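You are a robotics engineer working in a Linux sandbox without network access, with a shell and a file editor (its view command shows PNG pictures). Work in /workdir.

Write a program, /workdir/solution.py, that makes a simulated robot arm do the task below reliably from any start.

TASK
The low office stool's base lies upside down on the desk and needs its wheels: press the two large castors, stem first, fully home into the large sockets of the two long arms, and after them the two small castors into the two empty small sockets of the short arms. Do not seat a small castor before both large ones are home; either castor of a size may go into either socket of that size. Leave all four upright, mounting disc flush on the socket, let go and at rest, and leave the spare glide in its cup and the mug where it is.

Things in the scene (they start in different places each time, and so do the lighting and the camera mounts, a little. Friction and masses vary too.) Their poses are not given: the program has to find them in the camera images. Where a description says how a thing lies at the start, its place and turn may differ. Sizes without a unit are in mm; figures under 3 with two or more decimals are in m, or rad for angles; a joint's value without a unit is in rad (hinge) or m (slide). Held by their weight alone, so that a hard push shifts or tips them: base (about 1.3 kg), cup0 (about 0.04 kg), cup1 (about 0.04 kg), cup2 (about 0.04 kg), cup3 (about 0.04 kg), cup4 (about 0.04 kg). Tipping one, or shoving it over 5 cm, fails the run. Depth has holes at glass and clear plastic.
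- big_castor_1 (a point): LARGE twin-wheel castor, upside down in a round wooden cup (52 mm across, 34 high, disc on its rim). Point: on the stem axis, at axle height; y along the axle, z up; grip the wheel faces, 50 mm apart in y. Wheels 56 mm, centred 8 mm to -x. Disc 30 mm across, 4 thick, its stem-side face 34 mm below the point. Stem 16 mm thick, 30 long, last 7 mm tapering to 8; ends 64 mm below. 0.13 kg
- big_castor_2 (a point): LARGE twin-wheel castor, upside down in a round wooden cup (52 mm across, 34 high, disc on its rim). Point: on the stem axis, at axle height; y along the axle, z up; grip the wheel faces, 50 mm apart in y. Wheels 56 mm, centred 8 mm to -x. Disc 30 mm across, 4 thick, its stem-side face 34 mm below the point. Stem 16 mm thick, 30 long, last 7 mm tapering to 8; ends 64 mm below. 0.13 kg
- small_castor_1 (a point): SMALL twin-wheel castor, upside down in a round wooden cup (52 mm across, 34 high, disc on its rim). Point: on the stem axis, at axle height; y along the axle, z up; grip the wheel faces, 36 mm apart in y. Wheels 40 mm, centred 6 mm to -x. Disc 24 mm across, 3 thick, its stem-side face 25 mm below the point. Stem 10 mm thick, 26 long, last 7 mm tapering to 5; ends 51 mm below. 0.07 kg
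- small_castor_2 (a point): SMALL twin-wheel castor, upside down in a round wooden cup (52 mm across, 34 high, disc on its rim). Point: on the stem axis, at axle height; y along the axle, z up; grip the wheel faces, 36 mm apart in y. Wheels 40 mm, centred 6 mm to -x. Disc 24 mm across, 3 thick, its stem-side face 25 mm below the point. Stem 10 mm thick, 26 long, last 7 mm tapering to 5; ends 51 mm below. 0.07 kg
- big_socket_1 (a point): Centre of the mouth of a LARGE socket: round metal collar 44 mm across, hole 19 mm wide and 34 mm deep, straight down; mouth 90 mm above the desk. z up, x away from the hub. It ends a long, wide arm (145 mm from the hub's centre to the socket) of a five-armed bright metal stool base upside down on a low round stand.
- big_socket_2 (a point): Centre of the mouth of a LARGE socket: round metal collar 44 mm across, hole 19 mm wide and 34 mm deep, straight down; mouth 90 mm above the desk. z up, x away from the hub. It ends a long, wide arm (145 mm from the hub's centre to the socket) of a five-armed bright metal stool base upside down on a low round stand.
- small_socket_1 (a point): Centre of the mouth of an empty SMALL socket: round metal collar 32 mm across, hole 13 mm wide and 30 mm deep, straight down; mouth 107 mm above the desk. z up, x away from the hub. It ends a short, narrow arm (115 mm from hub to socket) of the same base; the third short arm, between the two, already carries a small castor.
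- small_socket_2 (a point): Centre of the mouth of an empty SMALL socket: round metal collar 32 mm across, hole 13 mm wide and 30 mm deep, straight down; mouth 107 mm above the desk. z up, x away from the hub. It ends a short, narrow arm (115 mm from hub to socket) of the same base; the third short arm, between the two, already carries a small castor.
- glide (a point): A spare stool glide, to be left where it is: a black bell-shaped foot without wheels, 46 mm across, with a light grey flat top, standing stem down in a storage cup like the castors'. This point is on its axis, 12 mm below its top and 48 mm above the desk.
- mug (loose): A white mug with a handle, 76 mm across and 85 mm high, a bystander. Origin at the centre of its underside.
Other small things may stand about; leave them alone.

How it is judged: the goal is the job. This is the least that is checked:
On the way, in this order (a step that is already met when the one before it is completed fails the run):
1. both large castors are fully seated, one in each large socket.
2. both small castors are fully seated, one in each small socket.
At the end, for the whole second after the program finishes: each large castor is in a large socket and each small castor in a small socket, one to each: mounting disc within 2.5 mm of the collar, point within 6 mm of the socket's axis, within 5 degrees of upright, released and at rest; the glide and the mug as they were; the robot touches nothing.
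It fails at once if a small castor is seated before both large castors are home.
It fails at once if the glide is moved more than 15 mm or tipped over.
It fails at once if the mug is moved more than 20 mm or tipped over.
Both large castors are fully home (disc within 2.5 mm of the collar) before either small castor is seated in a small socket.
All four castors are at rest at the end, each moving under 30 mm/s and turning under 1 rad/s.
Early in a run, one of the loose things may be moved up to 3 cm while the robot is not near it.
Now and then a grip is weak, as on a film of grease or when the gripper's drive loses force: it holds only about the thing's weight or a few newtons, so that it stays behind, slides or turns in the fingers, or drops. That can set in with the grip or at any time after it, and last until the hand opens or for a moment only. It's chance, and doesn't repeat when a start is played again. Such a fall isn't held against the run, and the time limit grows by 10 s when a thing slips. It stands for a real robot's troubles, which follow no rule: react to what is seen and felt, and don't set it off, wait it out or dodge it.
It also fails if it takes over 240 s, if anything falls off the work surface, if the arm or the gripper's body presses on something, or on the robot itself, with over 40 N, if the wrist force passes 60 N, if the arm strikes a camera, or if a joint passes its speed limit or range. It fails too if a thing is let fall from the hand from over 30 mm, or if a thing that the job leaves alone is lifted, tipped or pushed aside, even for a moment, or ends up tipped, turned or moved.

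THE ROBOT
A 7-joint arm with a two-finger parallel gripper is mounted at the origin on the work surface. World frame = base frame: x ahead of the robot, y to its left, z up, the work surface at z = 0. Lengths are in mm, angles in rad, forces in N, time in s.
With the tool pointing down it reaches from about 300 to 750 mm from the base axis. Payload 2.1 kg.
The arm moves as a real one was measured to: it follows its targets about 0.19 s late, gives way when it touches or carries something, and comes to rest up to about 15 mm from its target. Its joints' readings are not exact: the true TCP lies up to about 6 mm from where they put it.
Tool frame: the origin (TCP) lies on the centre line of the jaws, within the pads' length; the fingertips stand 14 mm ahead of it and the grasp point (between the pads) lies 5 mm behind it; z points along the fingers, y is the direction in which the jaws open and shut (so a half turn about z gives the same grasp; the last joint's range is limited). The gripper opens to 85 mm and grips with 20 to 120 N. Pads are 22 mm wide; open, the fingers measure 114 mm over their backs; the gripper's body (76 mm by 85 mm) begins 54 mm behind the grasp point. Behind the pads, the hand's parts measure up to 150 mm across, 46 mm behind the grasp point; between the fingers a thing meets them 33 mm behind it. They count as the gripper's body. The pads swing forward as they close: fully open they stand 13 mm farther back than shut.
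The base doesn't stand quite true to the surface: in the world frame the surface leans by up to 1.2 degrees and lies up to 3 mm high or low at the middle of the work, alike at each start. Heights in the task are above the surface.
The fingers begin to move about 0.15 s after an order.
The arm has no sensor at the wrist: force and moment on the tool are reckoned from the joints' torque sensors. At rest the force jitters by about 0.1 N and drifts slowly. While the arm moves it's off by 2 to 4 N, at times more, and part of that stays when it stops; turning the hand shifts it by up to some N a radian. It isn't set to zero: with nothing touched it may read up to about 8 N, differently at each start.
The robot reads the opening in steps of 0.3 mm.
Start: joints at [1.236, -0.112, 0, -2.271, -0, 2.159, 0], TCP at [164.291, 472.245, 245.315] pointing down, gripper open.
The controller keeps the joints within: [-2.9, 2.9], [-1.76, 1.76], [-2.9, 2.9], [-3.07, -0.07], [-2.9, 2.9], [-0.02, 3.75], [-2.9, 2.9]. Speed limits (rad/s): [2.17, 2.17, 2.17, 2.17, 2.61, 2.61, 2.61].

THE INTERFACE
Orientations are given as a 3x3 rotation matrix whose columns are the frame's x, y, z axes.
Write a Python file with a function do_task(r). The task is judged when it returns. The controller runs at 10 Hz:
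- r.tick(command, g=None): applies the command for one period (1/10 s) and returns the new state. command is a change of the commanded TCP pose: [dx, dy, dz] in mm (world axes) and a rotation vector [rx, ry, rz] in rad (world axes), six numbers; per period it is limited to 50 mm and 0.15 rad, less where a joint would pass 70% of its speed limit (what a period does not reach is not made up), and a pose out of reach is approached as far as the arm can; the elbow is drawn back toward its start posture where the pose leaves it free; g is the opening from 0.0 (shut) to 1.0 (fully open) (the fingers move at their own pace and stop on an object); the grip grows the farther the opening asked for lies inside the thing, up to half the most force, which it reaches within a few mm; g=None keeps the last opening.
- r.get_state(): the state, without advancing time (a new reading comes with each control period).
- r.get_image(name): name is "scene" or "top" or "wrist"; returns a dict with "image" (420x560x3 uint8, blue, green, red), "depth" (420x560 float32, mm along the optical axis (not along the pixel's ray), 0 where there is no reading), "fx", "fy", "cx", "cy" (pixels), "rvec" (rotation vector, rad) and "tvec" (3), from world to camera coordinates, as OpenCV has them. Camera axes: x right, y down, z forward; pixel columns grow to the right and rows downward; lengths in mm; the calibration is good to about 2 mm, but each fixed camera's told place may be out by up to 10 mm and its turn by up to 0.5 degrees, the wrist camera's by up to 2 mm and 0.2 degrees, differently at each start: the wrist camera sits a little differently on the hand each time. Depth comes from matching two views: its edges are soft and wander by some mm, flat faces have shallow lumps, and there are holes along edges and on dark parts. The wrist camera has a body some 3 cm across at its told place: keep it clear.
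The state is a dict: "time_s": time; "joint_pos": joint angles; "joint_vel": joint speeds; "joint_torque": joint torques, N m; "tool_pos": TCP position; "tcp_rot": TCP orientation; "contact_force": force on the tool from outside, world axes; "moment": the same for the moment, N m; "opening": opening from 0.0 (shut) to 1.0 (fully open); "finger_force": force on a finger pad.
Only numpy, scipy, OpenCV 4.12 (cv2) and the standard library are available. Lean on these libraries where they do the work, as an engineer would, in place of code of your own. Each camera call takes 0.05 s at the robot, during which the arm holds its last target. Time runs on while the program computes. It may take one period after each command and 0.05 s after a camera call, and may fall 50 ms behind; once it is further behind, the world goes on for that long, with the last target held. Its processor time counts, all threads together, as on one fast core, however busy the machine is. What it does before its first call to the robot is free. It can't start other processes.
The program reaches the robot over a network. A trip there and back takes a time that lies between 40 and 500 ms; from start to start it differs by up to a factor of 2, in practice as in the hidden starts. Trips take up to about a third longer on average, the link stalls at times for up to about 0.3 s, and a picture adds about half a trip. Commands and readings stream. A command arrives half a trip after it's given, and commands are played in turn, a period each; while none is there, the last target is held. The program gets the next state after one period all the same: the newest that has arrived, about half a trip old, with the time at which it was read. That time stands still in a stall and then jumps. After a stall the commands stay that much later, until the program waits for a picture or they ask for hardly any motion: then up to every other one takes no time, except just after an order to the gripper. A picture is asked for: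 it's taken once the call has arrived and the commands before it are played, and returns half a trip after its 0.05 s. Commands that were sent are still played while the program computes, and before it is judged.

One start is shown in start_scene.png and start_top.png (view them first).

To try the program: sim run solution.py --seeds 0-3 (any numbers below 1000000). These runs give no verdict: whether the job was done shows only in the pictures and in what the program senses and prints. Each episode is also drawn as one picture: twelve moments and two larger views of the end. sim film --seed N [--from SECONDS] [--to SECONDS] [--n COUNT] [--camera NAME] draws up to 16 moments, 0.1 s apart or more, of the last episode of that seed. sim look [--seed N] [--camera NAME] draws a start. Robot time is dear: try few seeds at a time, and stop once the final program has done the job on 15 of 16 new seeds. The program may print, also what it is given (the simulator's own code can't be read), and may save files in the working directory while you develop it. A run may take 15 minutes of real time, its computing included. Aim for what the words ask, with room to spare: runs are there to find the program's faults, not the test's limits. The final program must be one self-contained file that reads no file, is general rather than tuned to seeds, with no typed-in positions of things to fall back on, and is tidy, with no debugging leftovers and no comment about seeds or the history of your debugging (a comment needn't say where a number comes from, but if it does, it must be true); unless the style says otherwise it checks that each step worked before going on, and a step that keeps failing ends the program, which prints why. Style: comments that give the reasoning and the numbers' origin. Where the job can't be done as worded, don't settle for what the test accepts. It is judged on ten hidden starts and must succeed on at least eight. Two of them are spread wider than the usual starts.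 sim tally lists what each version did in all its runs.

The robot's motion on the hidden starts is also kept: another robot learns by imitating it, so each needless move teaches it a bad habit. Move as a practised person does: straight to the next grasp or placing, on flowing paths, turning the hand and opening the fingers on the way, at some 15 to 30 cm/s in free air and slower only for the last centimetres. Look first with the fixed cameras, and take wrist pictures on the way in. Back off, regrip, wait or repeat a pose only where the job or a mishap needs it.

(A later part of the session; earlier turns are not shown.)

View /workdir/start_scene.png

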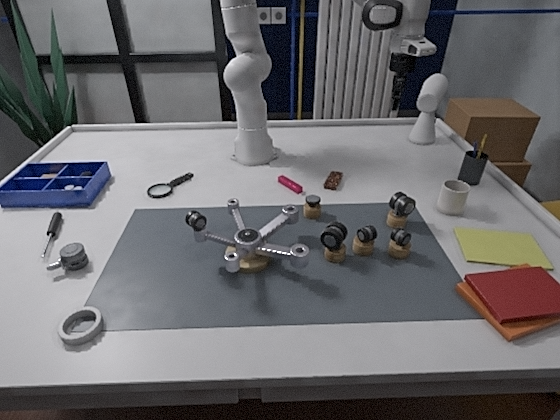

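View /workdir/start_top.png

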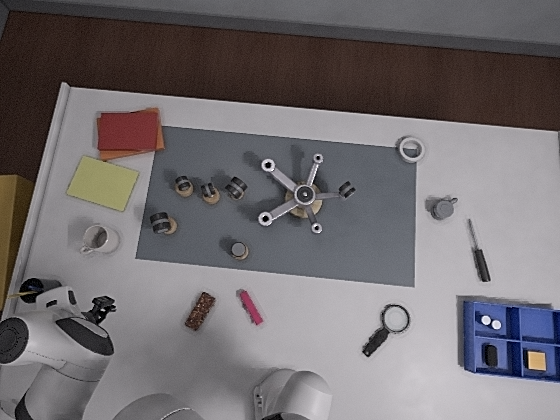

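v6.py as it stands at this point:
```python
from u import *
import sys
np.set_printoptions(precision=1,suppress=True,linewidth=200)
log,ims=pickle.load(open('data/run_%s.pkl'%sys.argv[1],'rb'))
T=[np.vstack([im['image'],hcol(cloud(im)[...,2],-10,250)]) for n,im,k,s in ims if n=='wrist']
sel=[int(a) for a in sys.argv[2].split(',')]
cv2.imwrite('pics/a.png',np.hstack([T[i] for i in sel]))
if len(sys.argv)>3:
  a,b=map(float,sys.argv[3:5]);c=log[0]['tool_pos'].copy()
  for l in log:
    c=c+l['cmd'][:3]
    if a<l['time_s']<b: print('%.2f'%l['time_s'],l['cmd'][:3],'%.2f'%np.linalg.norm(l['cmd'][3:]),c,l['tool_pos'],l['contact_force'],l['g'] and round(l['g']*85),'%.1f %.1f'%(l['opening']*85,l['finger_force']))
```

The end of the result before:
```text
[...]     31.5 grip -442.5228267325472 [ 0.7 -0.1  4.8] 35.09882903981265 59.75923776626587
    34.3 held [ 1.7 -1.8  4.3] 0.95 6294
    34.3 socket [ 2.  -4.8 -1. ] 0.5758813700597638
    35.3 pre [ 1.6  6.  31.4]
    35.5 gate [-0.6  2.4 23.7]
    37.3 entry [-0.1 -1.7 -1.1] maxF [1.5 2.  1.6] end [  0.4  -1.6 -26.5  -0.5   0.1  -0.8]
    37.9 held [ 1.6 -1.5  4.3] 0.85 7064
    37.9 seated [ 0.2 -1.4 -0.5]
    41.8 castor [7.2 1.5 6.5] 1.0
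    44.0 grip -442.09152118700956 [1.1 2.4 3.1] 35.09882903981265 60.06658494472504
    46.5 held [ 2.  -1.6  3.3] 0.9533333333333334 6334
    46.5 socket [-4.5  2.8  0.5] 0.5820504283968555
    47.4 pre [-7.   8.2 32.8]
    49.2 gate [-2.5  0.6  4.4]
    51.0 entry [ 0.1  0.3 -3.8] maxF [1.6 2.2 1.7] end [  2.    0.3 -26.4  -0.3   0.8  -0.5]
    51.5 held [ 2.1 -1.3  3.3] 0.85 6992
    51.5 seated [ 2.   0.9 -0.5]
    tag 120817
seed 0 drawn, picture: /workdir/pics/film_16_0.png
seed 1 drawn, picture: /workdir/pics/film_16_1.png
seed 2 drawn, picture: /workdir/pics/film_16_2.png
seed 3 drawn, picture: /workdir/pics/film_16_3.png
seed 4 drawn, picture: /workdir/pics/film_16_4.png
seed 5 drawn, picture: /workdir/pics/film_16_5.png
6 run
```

```bash
cd /workdir; sim film --seed 1 --from 31 --to 35 --n 16 --camera scene; python3 v6.py 104848 6,7,8,9 30.5 35 ; python3 v6.py 76388 6,7,8,9 36.5 42; python3 v6.py 41927 6,7,8,9 22 28;python3 v6.py 104848 6,7,8,9
```

View /workdir/pics/film_16_1.png

```text
picture: /workdir/pics/part_0_1.png
30.61 [-0. -0.  0.] 0.00 [587.6 229.5  64.6] [581.  226.3  63.6] [-1.9 -2.4 -1.1] None 53.9 0.0
30.70 [-0. -0.  0.] 0.00 [587.6 229.4  64.7] [581.2 226.4  63.6] [-2.1 -2.2 -1.5] None 53.9 0.0
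30.80 [-0. -0.  0.] 0.00 [587.5 229.4  64.7] [581.3 226.4  63.7] [-2.  -2.3 -1.4] None 53.9 0.0
30.91 [-0. -0.  0.] 0.00 [587.5 229.4  64.7] [581.3 226.4  63.7] [-1.7 -2.4 -1.6] None 51.4 0.0
30.98 [-0. -0.  0.] 0.00 [587.5 229.4  64.8] [581.4 226.5  63.7] [-1.5 -2.2 -1.4] None 42.1 0.0
31.11 [-0. -0.  0.] 0.00 [587.5 229.4  64.8] [582.2 227.2  64.7] [-2.4 -2.6 -2.9] None 35.1 59.7
31.15 [-4.3 -1.7 12. ] 0.02 [583.2 227.7  76.8] [582.2 227.1  64.6] [-2.6 -2.6 -2.9] None 35.1 59.8
31.31 [-0.5  0.4 10.3] 0.00 [582.7 228.2  87.1] [582.3 226.8  64.6] [-3.  -3.7 -2.7] None 35.7 17.2
31.38 [ 0.5  0.9 10.5] 0.00 [583.3 229.1  97.6] [582.3 226.7  64.6] [-2.7 -3.7 -2.7] None 35.7 11.8
31.48 [1.1 0.9 6.5] 0.00 [584.4 230.  104.1] [582.3 226.6  64.5] [-2.8 -3.7 -2.3] None 35.7 11.5
31.58 [ 1.2 -0.1 10.5] 0.00 [585.6 229.9 114.6] [582.4 226.6  64.6] [-3.3 -3.9 -2.5] None 35.7 11.5
31.71 [-0.  -4.8 16.1] 0.01 [585.5 225.1 130.8] [583.4 227.2  67.1] [-3.2 -3.4 -4. ] None 35.7 10.9
31.79 [ -4.5 -10.7  19.5] 0.01 [581.  214.4 150.3] [584.2 227.7  72.5] [-3.4 -3.1 -3.1] None 35.7 9.6
31.89 [ -1.5 -17.4  20.7] 0.01 [579.5 197.  171. ] [585.4 228.5  82.4] [-2.1 -2.4 -3.4] None 35.7 6.0
32.01 [ -1.  -22.1  16.8] 0.01 [578.5 174.9 187.8] [586.7 229.4  95. ] [-1.6 -3.1 -1.7] None 32.4 0.0
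32.08 [ -0.7 -24.3  13.2] 0.01 [577.8 150.6 201. ] [587.5 229.4 103.6] [-3.7 -3.9 -3.1] None 26.0 0.0
32.18 [ -0.5 -25.5  10.6] 0.01 [577.2 125.1 211.6] [588.6 227.1 117.2] [-2.3 -2.9 -2.4] None 26.0 0.0
32.27 [ -0.3 -26.2   8.6] 0.02 [576.9  98.9 220.2] [589.5 221.9 131.3] [-3.5 -3.3 -1.4] None 26.0 0.0
32.41 [ -0.1 -26.7   7. ] 0.02 [576.8  72.2 227.2] [590.9 203.4 160.4] [-2.  -1.1 -0.7] None 26.0 0.0
32.51 [ -0.  -27.1   5.7] 0.02 [576.8  45.1 232.9] [591.2 181.6 180.4] [-3.  -3.1 -0.7] None 26.0 0.0
32.61 [  0.9 -27.4   4.8] 0.02 [577.7  17.7 237.7] [590.8 154.9 196.7] [-2.  -3.4 -0.1] None 26.0 0.0
32.68 [  2.3 -27.7   4.3] 0.02 [580. -10. 242.] [590.1 134.2 206. ] [-2.8 -3.7  1.4] None 26.0 0.0
32.77 [  0.8 -28.    1.6] 0.02 [580.8 -38.1 243.6] [589.  111.5 213.8] [-2.7 -2.7 -2. ] None 26.0 0.0
32.91 [  2.  -28.4  -0.9] 0.02 [582.8 -66.4 242.7] [587.2  73.4 223.2] [-1.2 -3.  -1.3] None 26.0 0.0
32.98 [  0.2 -28.3   0.6] 0.02 [583.  -94.7 243.3] [586.5  53.  227.1] [-2.5 -4.5 -0.7] None 26.0 0.0
33.10 [  0.2 -28.4  -0.4] 0.01 [ 583.2 -123.1  242.9] [585.7  20.9 232.3] [-2.3 -3.1 -2.3] None 26.0 0.0
33.21 [  0.2 -28.4  -1.6] 0.01 [ 583.4 -151.5  241.3] [584.1  -9.4 235.4] [-2.2 -4.  -1.7] None 26.0 0.0
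33.27 [  0.2 -28.   -2.9] 0.01 [ 583.7 -179.5  238.4] [583.2 -28.1 236.7] [-2.4 -3.5 -1.3] None 26.0 0.0
33.41 [ -0.3 -23.3  -3.7] 0.01 [ 583.3 -202.8  234.7] [580.6 -65.1 239.5] [-2.9 -2.2 -3.6] None 26.0 0.0
33.51 [  0.4 -17.7  -4.8] 0.01 [ 583.7 -220.5  229.9] [579.  -92.8 241.6] [-1.3 -3.1 -0.9] None 26.0 0.0
33.60 [  1.3 -12.   -5.4] 0.02 [ 585.  -232.5  224.5] [ 578.  -118.2  242.4] [-2.5 -3.2 -1.9] None 26.0 0.0
33.71 [-0.4 -5.3 -2.7] 0.00 [ 584.6 -237.8  221.8] [ 577.2 -148.   241.5] [-1.  -2.9 -1.8] None 26.0 0.0
34.33 [-13.    1.7   1.8] 0.02 [ 571.6 -236.   223.6] [ 574.  -236.5  219.5] [-2.3 -4.7 -0.7] None 26.0 0.0
34.42 [-8.5 -1.1 -3.5] 0.01 [ 563.  -237.1  220.1] [ 574.8 -235.9  219.9] [-2.9 -3.5 -0.6] None 26.0 0.0
34.52 [-11.6  -2.1  -7.4] 0.01 [ 551.4 -239.2  212.6] [ 575.6 -235.6  220.5] [-2.3 -4.4 -0.6] None 26.0 0.0
34.63 [-10.2  -2.5  -9.6] 0.00 [ 541.2 -241.7  203.1] [ 575.8 -235.6  220.7] [-2.1 -4.  -0. ] None 26.0 0.0
34.73 [ -7.9  -2.3 -10.7] 0.00 [ 533.3 -244.   192.4] [ 576.1 -235.8  220.6] [-1.9 -4.2 -0.9] None 26.0 0.0
34.82 [-1.8 -1.9 -8.7] 0.00 [ 531.5 -245.9  183.6] [ 575.2 -235.7  219.3] [-0.2 -4.2 -0.7] None 26.0 0.0
34.92 [ 2.7 -1.9 -7.9] 0.01 [ 534.3 -247.8  175.8] [ 570.8 -235.3  215.8] [-0.7 -3.9 -1.5] None 26.0 0.0
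36.54 [ -0.3 -27.8  -3.1] 0.00 [623.2   5.8 264. ] [640.1 181.4 189.5] [ 3.1  0.9 -1.8] None 34.8 59.8
36.62 [ -1.2 -27.7  -4.4] 0.00 [622.  -21.9 259.6] [639.3 169.8 211.6] [1.  0.7 0.1] None 34.8 59.8
36.63 [  1.2 -27.7  -8.7] 0.01 [623.2 -49.6 251. ] [639.2 168.4 213.7] [ 0.7  0.9 -0.4] None 34.8 59.8
36.73 [ -1.2 -27.5  -6.6] 0.00 [622.  -77.1 244.4] [638.1 148.5 236.6] [ 1.   0.2 -0.1] None 34.8 59.8
36.90 [ -0.2 -27.2  -6.7] 0.00 [ 621.7 -104.2  237.6] [635.7 104.9 260. ] [0.7 0.8 1.3] None 34.8 59.8
36.95 [  0.9 -23.2  -5.2] 0.00 [ 622.6 -127.4  232.4] [634.7  90.4 263.2] [1.7 1.  0. ] None 34.8 59.8
37.15 [ -1.2 -17.5  -4.1] 0.00 [ 621.4 -144.9  228.4] [629.2  32.1 263.7] [ 1.6 -0.5 -0.3] None 34.8 59.8
37.25 [ -1.  -12.1  -2. ] 0.00 [ 620.4 -157.   226.4] [625.9   3.9 259.9] [1.  0.3 0.1] None 34.8 59.8
37.35 [-1.2 -6.5  0.1] 0.00 [ 619.1 -163.5  226.5] [623.1 -23.5 255. ] [1.4 0.4 0.7] None 34.8 59.8
38.31 [ 0.1 -4.6 -1.8] 0.00 [ 619.2 -168.1  224.8] [ 608.9 -163.3  223. ] [ 1.6 -1.2 -0.8] None 34.8 59.9
38.41 [ 2.3 -9.  -3.6] 0.00 [ 621.6 -177.1  221.2] [ 609.2 -163.3  223.3] [ 1.7 -0.9 -0.9] None 34.8 59.9
38.51 [  0.8 -12.   -7.5] 0.00 [ 622.3 -189.1  213.6] [ 609.2 -163.3  223.4] [ 1.7 -1.3 -1.1] None 34.8 59.9
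38.52 [-2.2 -8.2 -9.6] 0.01 [ 620.1 -197.2  204. ] [ 609.2 -163.3  223.4] [ 1.7 -1.3 -1.1] None 34.8 59.9
38.62 [ 0.2 -2.5 -6.6] 0.00 [ 620.3 -199.7  197.4] [ 609.2 -163.4  223.4] [ 1.7 -1.1 -1. ] None 34.8 59.9
38.81 [ 0.4  0.  -3.8] 0.00 [ 620.7 -199.7  193.7] [ 609.2 -163.4  223.4] [ 1.5 -1.2 -0.9] None 34.8 59.9
38.90 [ 0.3 -0.1 -4.3] 0.00 [ 621.  -199.7  189.4] [ 609.7 -164.5  222.8] [ 1.   0.5 -1.1] None 34.8 59.9
38.95 [-0.   0.  -4.1] 0.00 [ 621.  -199.7  185.3] [ 610.  -166.3  222. ] [ 0.8  2.2 -0.2] None 34.8 59.9
39.03 [-0.1 -0.  -4.1] 0.00 [ 620.8 -199.7  181.1] [ 610.5 -171.4  219.7] [1.7 0.9 0.4] None 34.8 59.9
39.21 [-0.1 -0.  -4. ] 0.00 [ 620.7 -199.8  177.2] [ 611.5 -188.1  208.8] [ 0.3 -0.7 -0.3] None 34.8 59.9
39.24 [0.1 0.2 0.6] 0.00 [ 620.8 -199.6  177.8] [ 611.6 -191.2  206.1] [ 1.5  0.3 -0.8] None 34.8 59.9
39.32 [0.2 0.2 0.1] 0.00 [ 621.  -199.4  177.9] [ 611.9 -196.8  200.1] [ 1.4  0.2 -0.2] None 34.8 59.9
39.51 [0.2 0.  0.1] 0.00 [ 621.2 -199.3  178. ] [ 613.8 -199.7  188.9] [ 1.7  0.7 -0.3] None 34.8 59.9
39.55 [ 0.3 -0.4 -3.7] 0.00 [ 621.5 -199.7  174.3] [ 614.3 -199.   187.3] [ 0.9 -0.3  0.9] None 34.8 59.9
39.65 [ 0.  -0.1 -3.4] 0.00 [ 621.5 -199.8  170.9] [ 615.3 -197.   183.8] [1.1 0.2 0.8] None 34.8 59.9
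39.77 [ 0.  -0.1 -3.4] 0.00 [ 621.6 -199.9  167.5] [ 615.7 -195.6  179.8] [ 0.9 -0.7  0.6] None 34.8 59.9
39.90 [ 0.  -0.1 -3.4] 0.00 [ 621.6 -199.9  164.2] [ 615.7 -195.   176.4] [ 0.  -0.1  0. ] None 34.8 59.9
39.98 [ 0.  -0.1 -3.4] 0.00 [ 621.6 -200.   160.8] [ 615.7 -195.   176. ] [ 0.2 -0.7  0. ] None 34.8 59.9
40.08 [ 0.  -0.1 -3.4] 0.00 [ 621.6 -200.1  157.4] [ 615.9 -195.   176. ] [ 0.3 -0.3 -0.3] None 34.8 59.9
40.14 [ 0.  -0.1 -3.4] 0.00 [ 621.7 -200.1  154. ] [ 616.  -195.   175.9] [ 0.1 -0.1 -0.1] None 34.8 59.9
40.24 [ 0.  -0.1 -3.4] 0.00 [ 621.7 -200.2  150.7] [ 616.3 -195.   175. ] [ 0.8 -0.2 -0.4] None 34.8 59.9
40.36 [ 0.  -0.1 -3.4] 0.00 [ 621.7 -200.3  147.3] [ 616.3 -195.1  172. ] [ 0.7 -0.9 -0.8] None 34.8 59.9
40.42 [ 0.  -0.  -2.7] 0.00 [ 621.7 -200.3  144.5] [ 616.3 -195.1  169.9] [ 0.7 -1.1 -1. ] None 34.8 59.9
40.52 [-0.1  0.   0.4] 0.00 [ 621.6 -200.3  145. ] [ 616.8 -195.2  168.8] [-0.1 -0.7  6.1] None 34.8 60.5
40.70 [-0.  0.  0.] 0.00 [ 621.6 -200.3  145. ] [ 617.3 -195.4  168.7] [-1.5  0.2  7.2] None 34.8 60.6
40.77 [-0.  0.  0.] 0.00 [ 621.6 -200.3  145. ] [ 617.7 -195.4  168.6] [-1.6  1.   8.5] None 34.8 60.7
40.87 [-0.  0.  0.] 0.00 [ 621.6 -200.2  145. ] [ 618.4 -195.4  168.4] [-1.7  1.2 10.2] None 34.8 60.8
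40.97 [-0.  0.  0.] 0.00 [ 621.5 -200.2  145.1] [ 619.2 -195.4  168.2] [-0.5  1.2 10.3] None 34.8 61.0
41.04 [-0.  0.  0.] 0.00 [ 621.5 -200.2  145.1] [ 619.8 -195.4  168. ] [-0.4  0.3 11.7] None 34.8 61.1
41.21 [-0.  0.  0.] 0.00 [ 621.5 -200.2  145.1] [ 620.8 -195.4  167.9] [-0.3  0.8 11.3] None 34.8 61.2
41.27 [-0.  0.  0.] 0.00 [ 621.5 -200.2  145.1] [ 621.  -195.3  167.9] [-0.5  0.8 11.2] None 34.8 61.2
22.11 [ 3.1 -9.4 -3.3] 0.00 [ 688.3 -212.2  221.2] [623.1 -92.1 229.7] [-3.5 -0.1 -1.8] None 49.3 62.2
22.20 [ 0.5 -4.9 -2.2] 0.00 [ 688.8 -217.1  219. ] [ 633.8 -114.8  230.3] [-3.2  0.1 -2.3] None 49.3 62.2
22.98 [ 0.8 -6.1 -2.8] 0.02 [ 689.6 -223.3  216.2] [ 683.3 -217.7  210.7] [-3.2 -1.2 -3.4] None 49.3 62.2
23.06 [  0.3 -10.7  -3.6] 0.01 [ 689.9 -234.   212.6] [ 684.  -216.8  211.7] [-3.2 -1.  -1.5] None 49.3 62.2
23.18 [ -0.7 -13.   -8.5] 0.01 [ 689.2 -247.   204.1] [ 684.5 -216.3  212.7] [-3.9 -1.2 -2. ] None 49.3 62.2
23.28 [-4.  -5.9 -9.6] 0.01 [ 685.2 -252.9  194.5] [ 684.6 -216.3  213. ] [-4.1 -1.2 -1.2] None 49.3 62.2
23.37 [-0.5 -1.2 -5. ] 0.00 [ 684.7 -254.   189.6] [ 684.6 -216.3  213. ] [-4.3 -1.4 -1.6] None 49.3 62.2
23.48 [ 0.1 -0.  -4.7] 0.00 [ 684.8 -254.1  184.9] [ 684.  -217.9  212.7] [-3.5 -0.2 -1.9] None 49.3 62.2
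23.55 [ 0.2  0.2 -4.7] 0.00 [ 685.  -253.9  180.3] [ 683.2 -221.1  211.8] [-2.2  0.7 -2.1] None 49.3 62.2
23.65 [ 0.4  0.1 -4.7] 0.00 [ 685.4 -253.8  175.5] [ 682.1 -230.2  208. ] [-4.  -0.6 -3.1] None 49.3 62.2
23.75 [ 0.4  0.1 -4.5] 0.00 [ 685.8 -253.7  171.1] [ 681.  -241.3  201.1] [-2.7 -1.  -2. ] None 49.3 62.2
23.88 [0.3 0.1 0.6] 0.00 [ 686.1 -253.6  171.7] [ 678.9 -250.8  190.2] [-3.8 -0.3 -2. ] None 49.3 62.2
23.93 [0.6 0.  0.1] 0.00 [ 686.7 -253.6  171.8] [ 678.5 -252.3  185.9] [-4.7 -1.5 -3.1] None 49.3 62.2
24.07 [ 0.6 -0.   0.2] 0.00 [ 687.3 -253.7  172. ] [ 678.9 -251.3  178.6] [-3.7 -1.6 -2.9] None 49.3 62.2
24.18 [ 0.3 -0.8  0.2] 0.00 [ 687.6 -254.4  172.2] [ 680.  -248.9  174. ] [-3.4 -0.6 -1.8] None 49.3 62.2
24.27 [-0.1 -1.4  0.2] 0.00 [ 687.6 -255.8  172.3] [ 680.5 -247.8  170.7] [-2.5 -0.9 -2.4] None 49.3 62.2
24.38 [-0.2 -1.3  0.1] 0.00 [ 687.4 -257.1  172.5] [ 680.7 -247.4  168.4] [-4.3  0.5 -3.4] None 49.3 62.2
24.48 [-0.1 -1.1  0. ] 0.00 [ 687.3 -258.3  172.5] [ 680.8 -247.5  167.8] [-3.7 -0.2 -3.2] None 49.3 62.2
24.57 [-0.  -0.7 -0.1] 0.00 [ 687.3 -259.   172.4] [ 680.9 -247.7  167.7] [-3.6 -0.3 -2.9] None 49.3 62.2
24.66 [ 0.1 -0.4 -0.1] 0.00 [ 687.4 -259.4  172.4] [ 680.9 -247.9  167.6] [-3.2  0.3 -2.7] None 49.3 62.2
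24.77 [ 0.3 -0.2  0. ] 0.00 [ 687.6 -259.6  172.4] [ 680.7 -248.7  167.6] [-3.1  0.1 -2.9] None 49.3 62.2
24.88 [ 0.4 -0.1  0.1] 0.00 [ 688.1 -259.6  172.5] [ 680.3 -249.8  167.5] [-3.6 -0.3 -3.3] None 49.3 62.2
24.98 [ 0.4 -0.1  0.1] 0.00 [ 688.5 -259.7  172.6] [ 679.9 -251.1  167.5] [-4.3 -0.3 -3.1] None 49.3 62.2
25.07 [ 0.4 -0.1  0.1] 0.00 [ 688.9 -259.8  172.7] [ 679.6 -252.1  167.4] [-3.6 -0.5 -2.8] None 49.3 62.2
25.14 [ 0.3 -0.1  0.1] 0.00 [ 689.2 -259.8  172.8] [ 679.5 -252.7  167.4] [-3.1 -0.2 -3.2] None 49.3 62.2
25.28 [ 0.2 -0.1  0.1] 0.00 [ 689.4 -259.9  172.9] [ 679.5 -253.1  167.3] [-3.6 -0.2 -3.2] None 49.3 62.2
25.38 [ 0.2 -0.2 -0. ] 0.00 [ 689.6 -260.1  172.9] [ 679.5 -253.   167.3] [-3.8 -0.7 -3.1] None 49.3 62.2
25.48 [ 0.2 -0.2  0. ] 0.00 [ 689.8 -260.3  172.9] [ 679.6 -252.9  167.3] [-3.6 -0.7 -3.1] None 49.3 62.2
25.57 [ 0.2 -0.2  0. ] 0.00 [ 690.  -260.5  172.9] [ 679.7 -252.7  167.3] [-3.5 -0.6 -3.2] None 49.3 62.2
25.68 [ 0.2 -0.2  0.1] 0.00 [ 690.3 -260.8  173. ] [ 679.9 -252.6  167.3] [-3.1 -0.3 -3.3] None 49.3 62.2
25.77 [ 0.3 -0.2  0. ] 0.00 [ 690.5 -261.   173. ] [ 680.1 -252.6  167.6] [-3.1 -0.5 -2.8] None 49.3 62.2
25.85 [ 0.2 -0.1 -0. ] 0.00 [ 690.7 -261.1  173. ] [ 680.2 -252.7  167.7] [-2.5 -0.3 -2.3] None 49.3 62.2
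25.92 [ 0.2 -0.1 -0.1] 0.00 [ 690.9 -261.2  173. ] [ 680.3 -252.7  167.9] [-2.8 -0.1 -2.1] None 49.3 62.2
26.02 [ 0.1 -0.1 -0.1] 0.00 [ 691.  -261.2  172.9] [ 680.4 -252.9  168.1] [-3.2  0.4 -2.6] None 49.3 62.2
26.14 [ 1.  -0.4 -5.1] 0.00 [ 692.  -261.7  167.7] [ 680.6 -253.1  168.3] [-2.3  0.5 -2.3] None 49.3 62.2
26.19 [ 0.  -0.1 -3.5] 0.00 [ 692.  -261.7  164.3] [ 680.6 -253.3  168.4] [-2.2  0.2 -2.8] None 49.3 62.2
26.37 [ 0.  -0.1 -3.4] 0.00 [ 692.  -261.8  160.9] [ 680.8 -253.6  168.8] [-2.9  0.1 -3.5] None 49.3 62.2
26.47 [ 0.  -0.1 -3.4] 0.00 [ 692.1 -261.9  157.4] [ 681.  -253.6  168.9] [-3.3  0.1 -3.7] None 49.3 62.2
26.49 [ 0.  -0.1 -3.4] 0.00 [ 692.1 -261.9  154. ] [ 681.  -253.7  169. ] [-3.5  0.2 -3.6] None 49.3 62.2
26.59 [ 0.  -0.1 -3.4] 0.00 [ 692.1 -262.   150.5] [ 681.  -253.7  169. ] [-3.4 -0.  -3.2] None 49.3 62.2
26.78 [ 0.  -0.1 -3.4] 0.00 [ 692.1 -262.1  147.1] [ 681.3 -253.8  165.3] [-3.8 -0.  -2.2] None 49.3 62.2
26.88 [ 0.  -0.1 -3.4] 0.00 [ 692.2 -262.1  143.7] [ 681.7 -254.   161.6] [-4.3  0.6 -2.4] None 49.3 62.2
26.95 [ 0.  -0.1 -3.4] 0.00 [ 692.2 -262.2  140.2] [ 682.1 -254.3  158.4] [-4.4 -0.5 -3.3] None 49.3 62.2
27.04 [ 0.  -0.1 -3.4] 0.00 [ 692.2 -262.3  136.8] [ 682.5 -254.6  154.8] [-4.  -0.2 -2. ] None 49.3 62.2
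27.14 [ 0.  -0.1 -2.8] 0.00 [ 692.2 -262.3  134. ] [ 682.9 -254.8  151.2] [-2.8 -0.1 -2.3] None 49.3 62.2
27.27 [-0.1  0.   0.3] 0.00 [ 692.1 -262.3  134.3] [ 683.4 -255.1  146.9] [-3.1 -0.9 -1.2] None 49.3 62.2
27.38 [-0.  0.  0.] 0.00 [ 692.1 -262.3  134.3] [ 683.7 -255.1  143.8] [-3.2  0.2 -1.4] None 49.3 62.2
27.41 [-0.  0.  0.] 0.00 [ 692.1 -262.3  134.4] [ 683.7 -255.1  142.7] [-3.4  0.3 -1.1] None 49.3 62.2
27.56 [-0.  0.  0.] 0.00 [ 692.1 -262.3  134.4] [ 684.  -255.   137.9] [-4.  -0.8 -2. ] None 49.3 62.2
27.68 [-0.  0.  0.] 0.00 [ 692.1 -262.3  134.4] [ 684.1 -254.9  134.1] [-4.  -0.2 -2.1] None 49.3 62.2
27.75 [-0.  0.  0.] 0.00 [ 692.1 -262.3  134.4] [ 684.3 -254.9  132.1] [-3.7 -1.6 -0. ] None 49.3 62.6
27.83 [-0.  0.  0.] 0.00 [ 692.1 -262.3  134.4] [ 684.5 -254.9  132. ] [-4.8 -0.1  0.7] None 49.3 62.4
27.92 [-0.  0.  0.] 0.00 [ 692.1 -262.3  134.4] [ 684.5 -254.8  132. ] [-5.  -0.2  0.7] None 49.3 62.4
```

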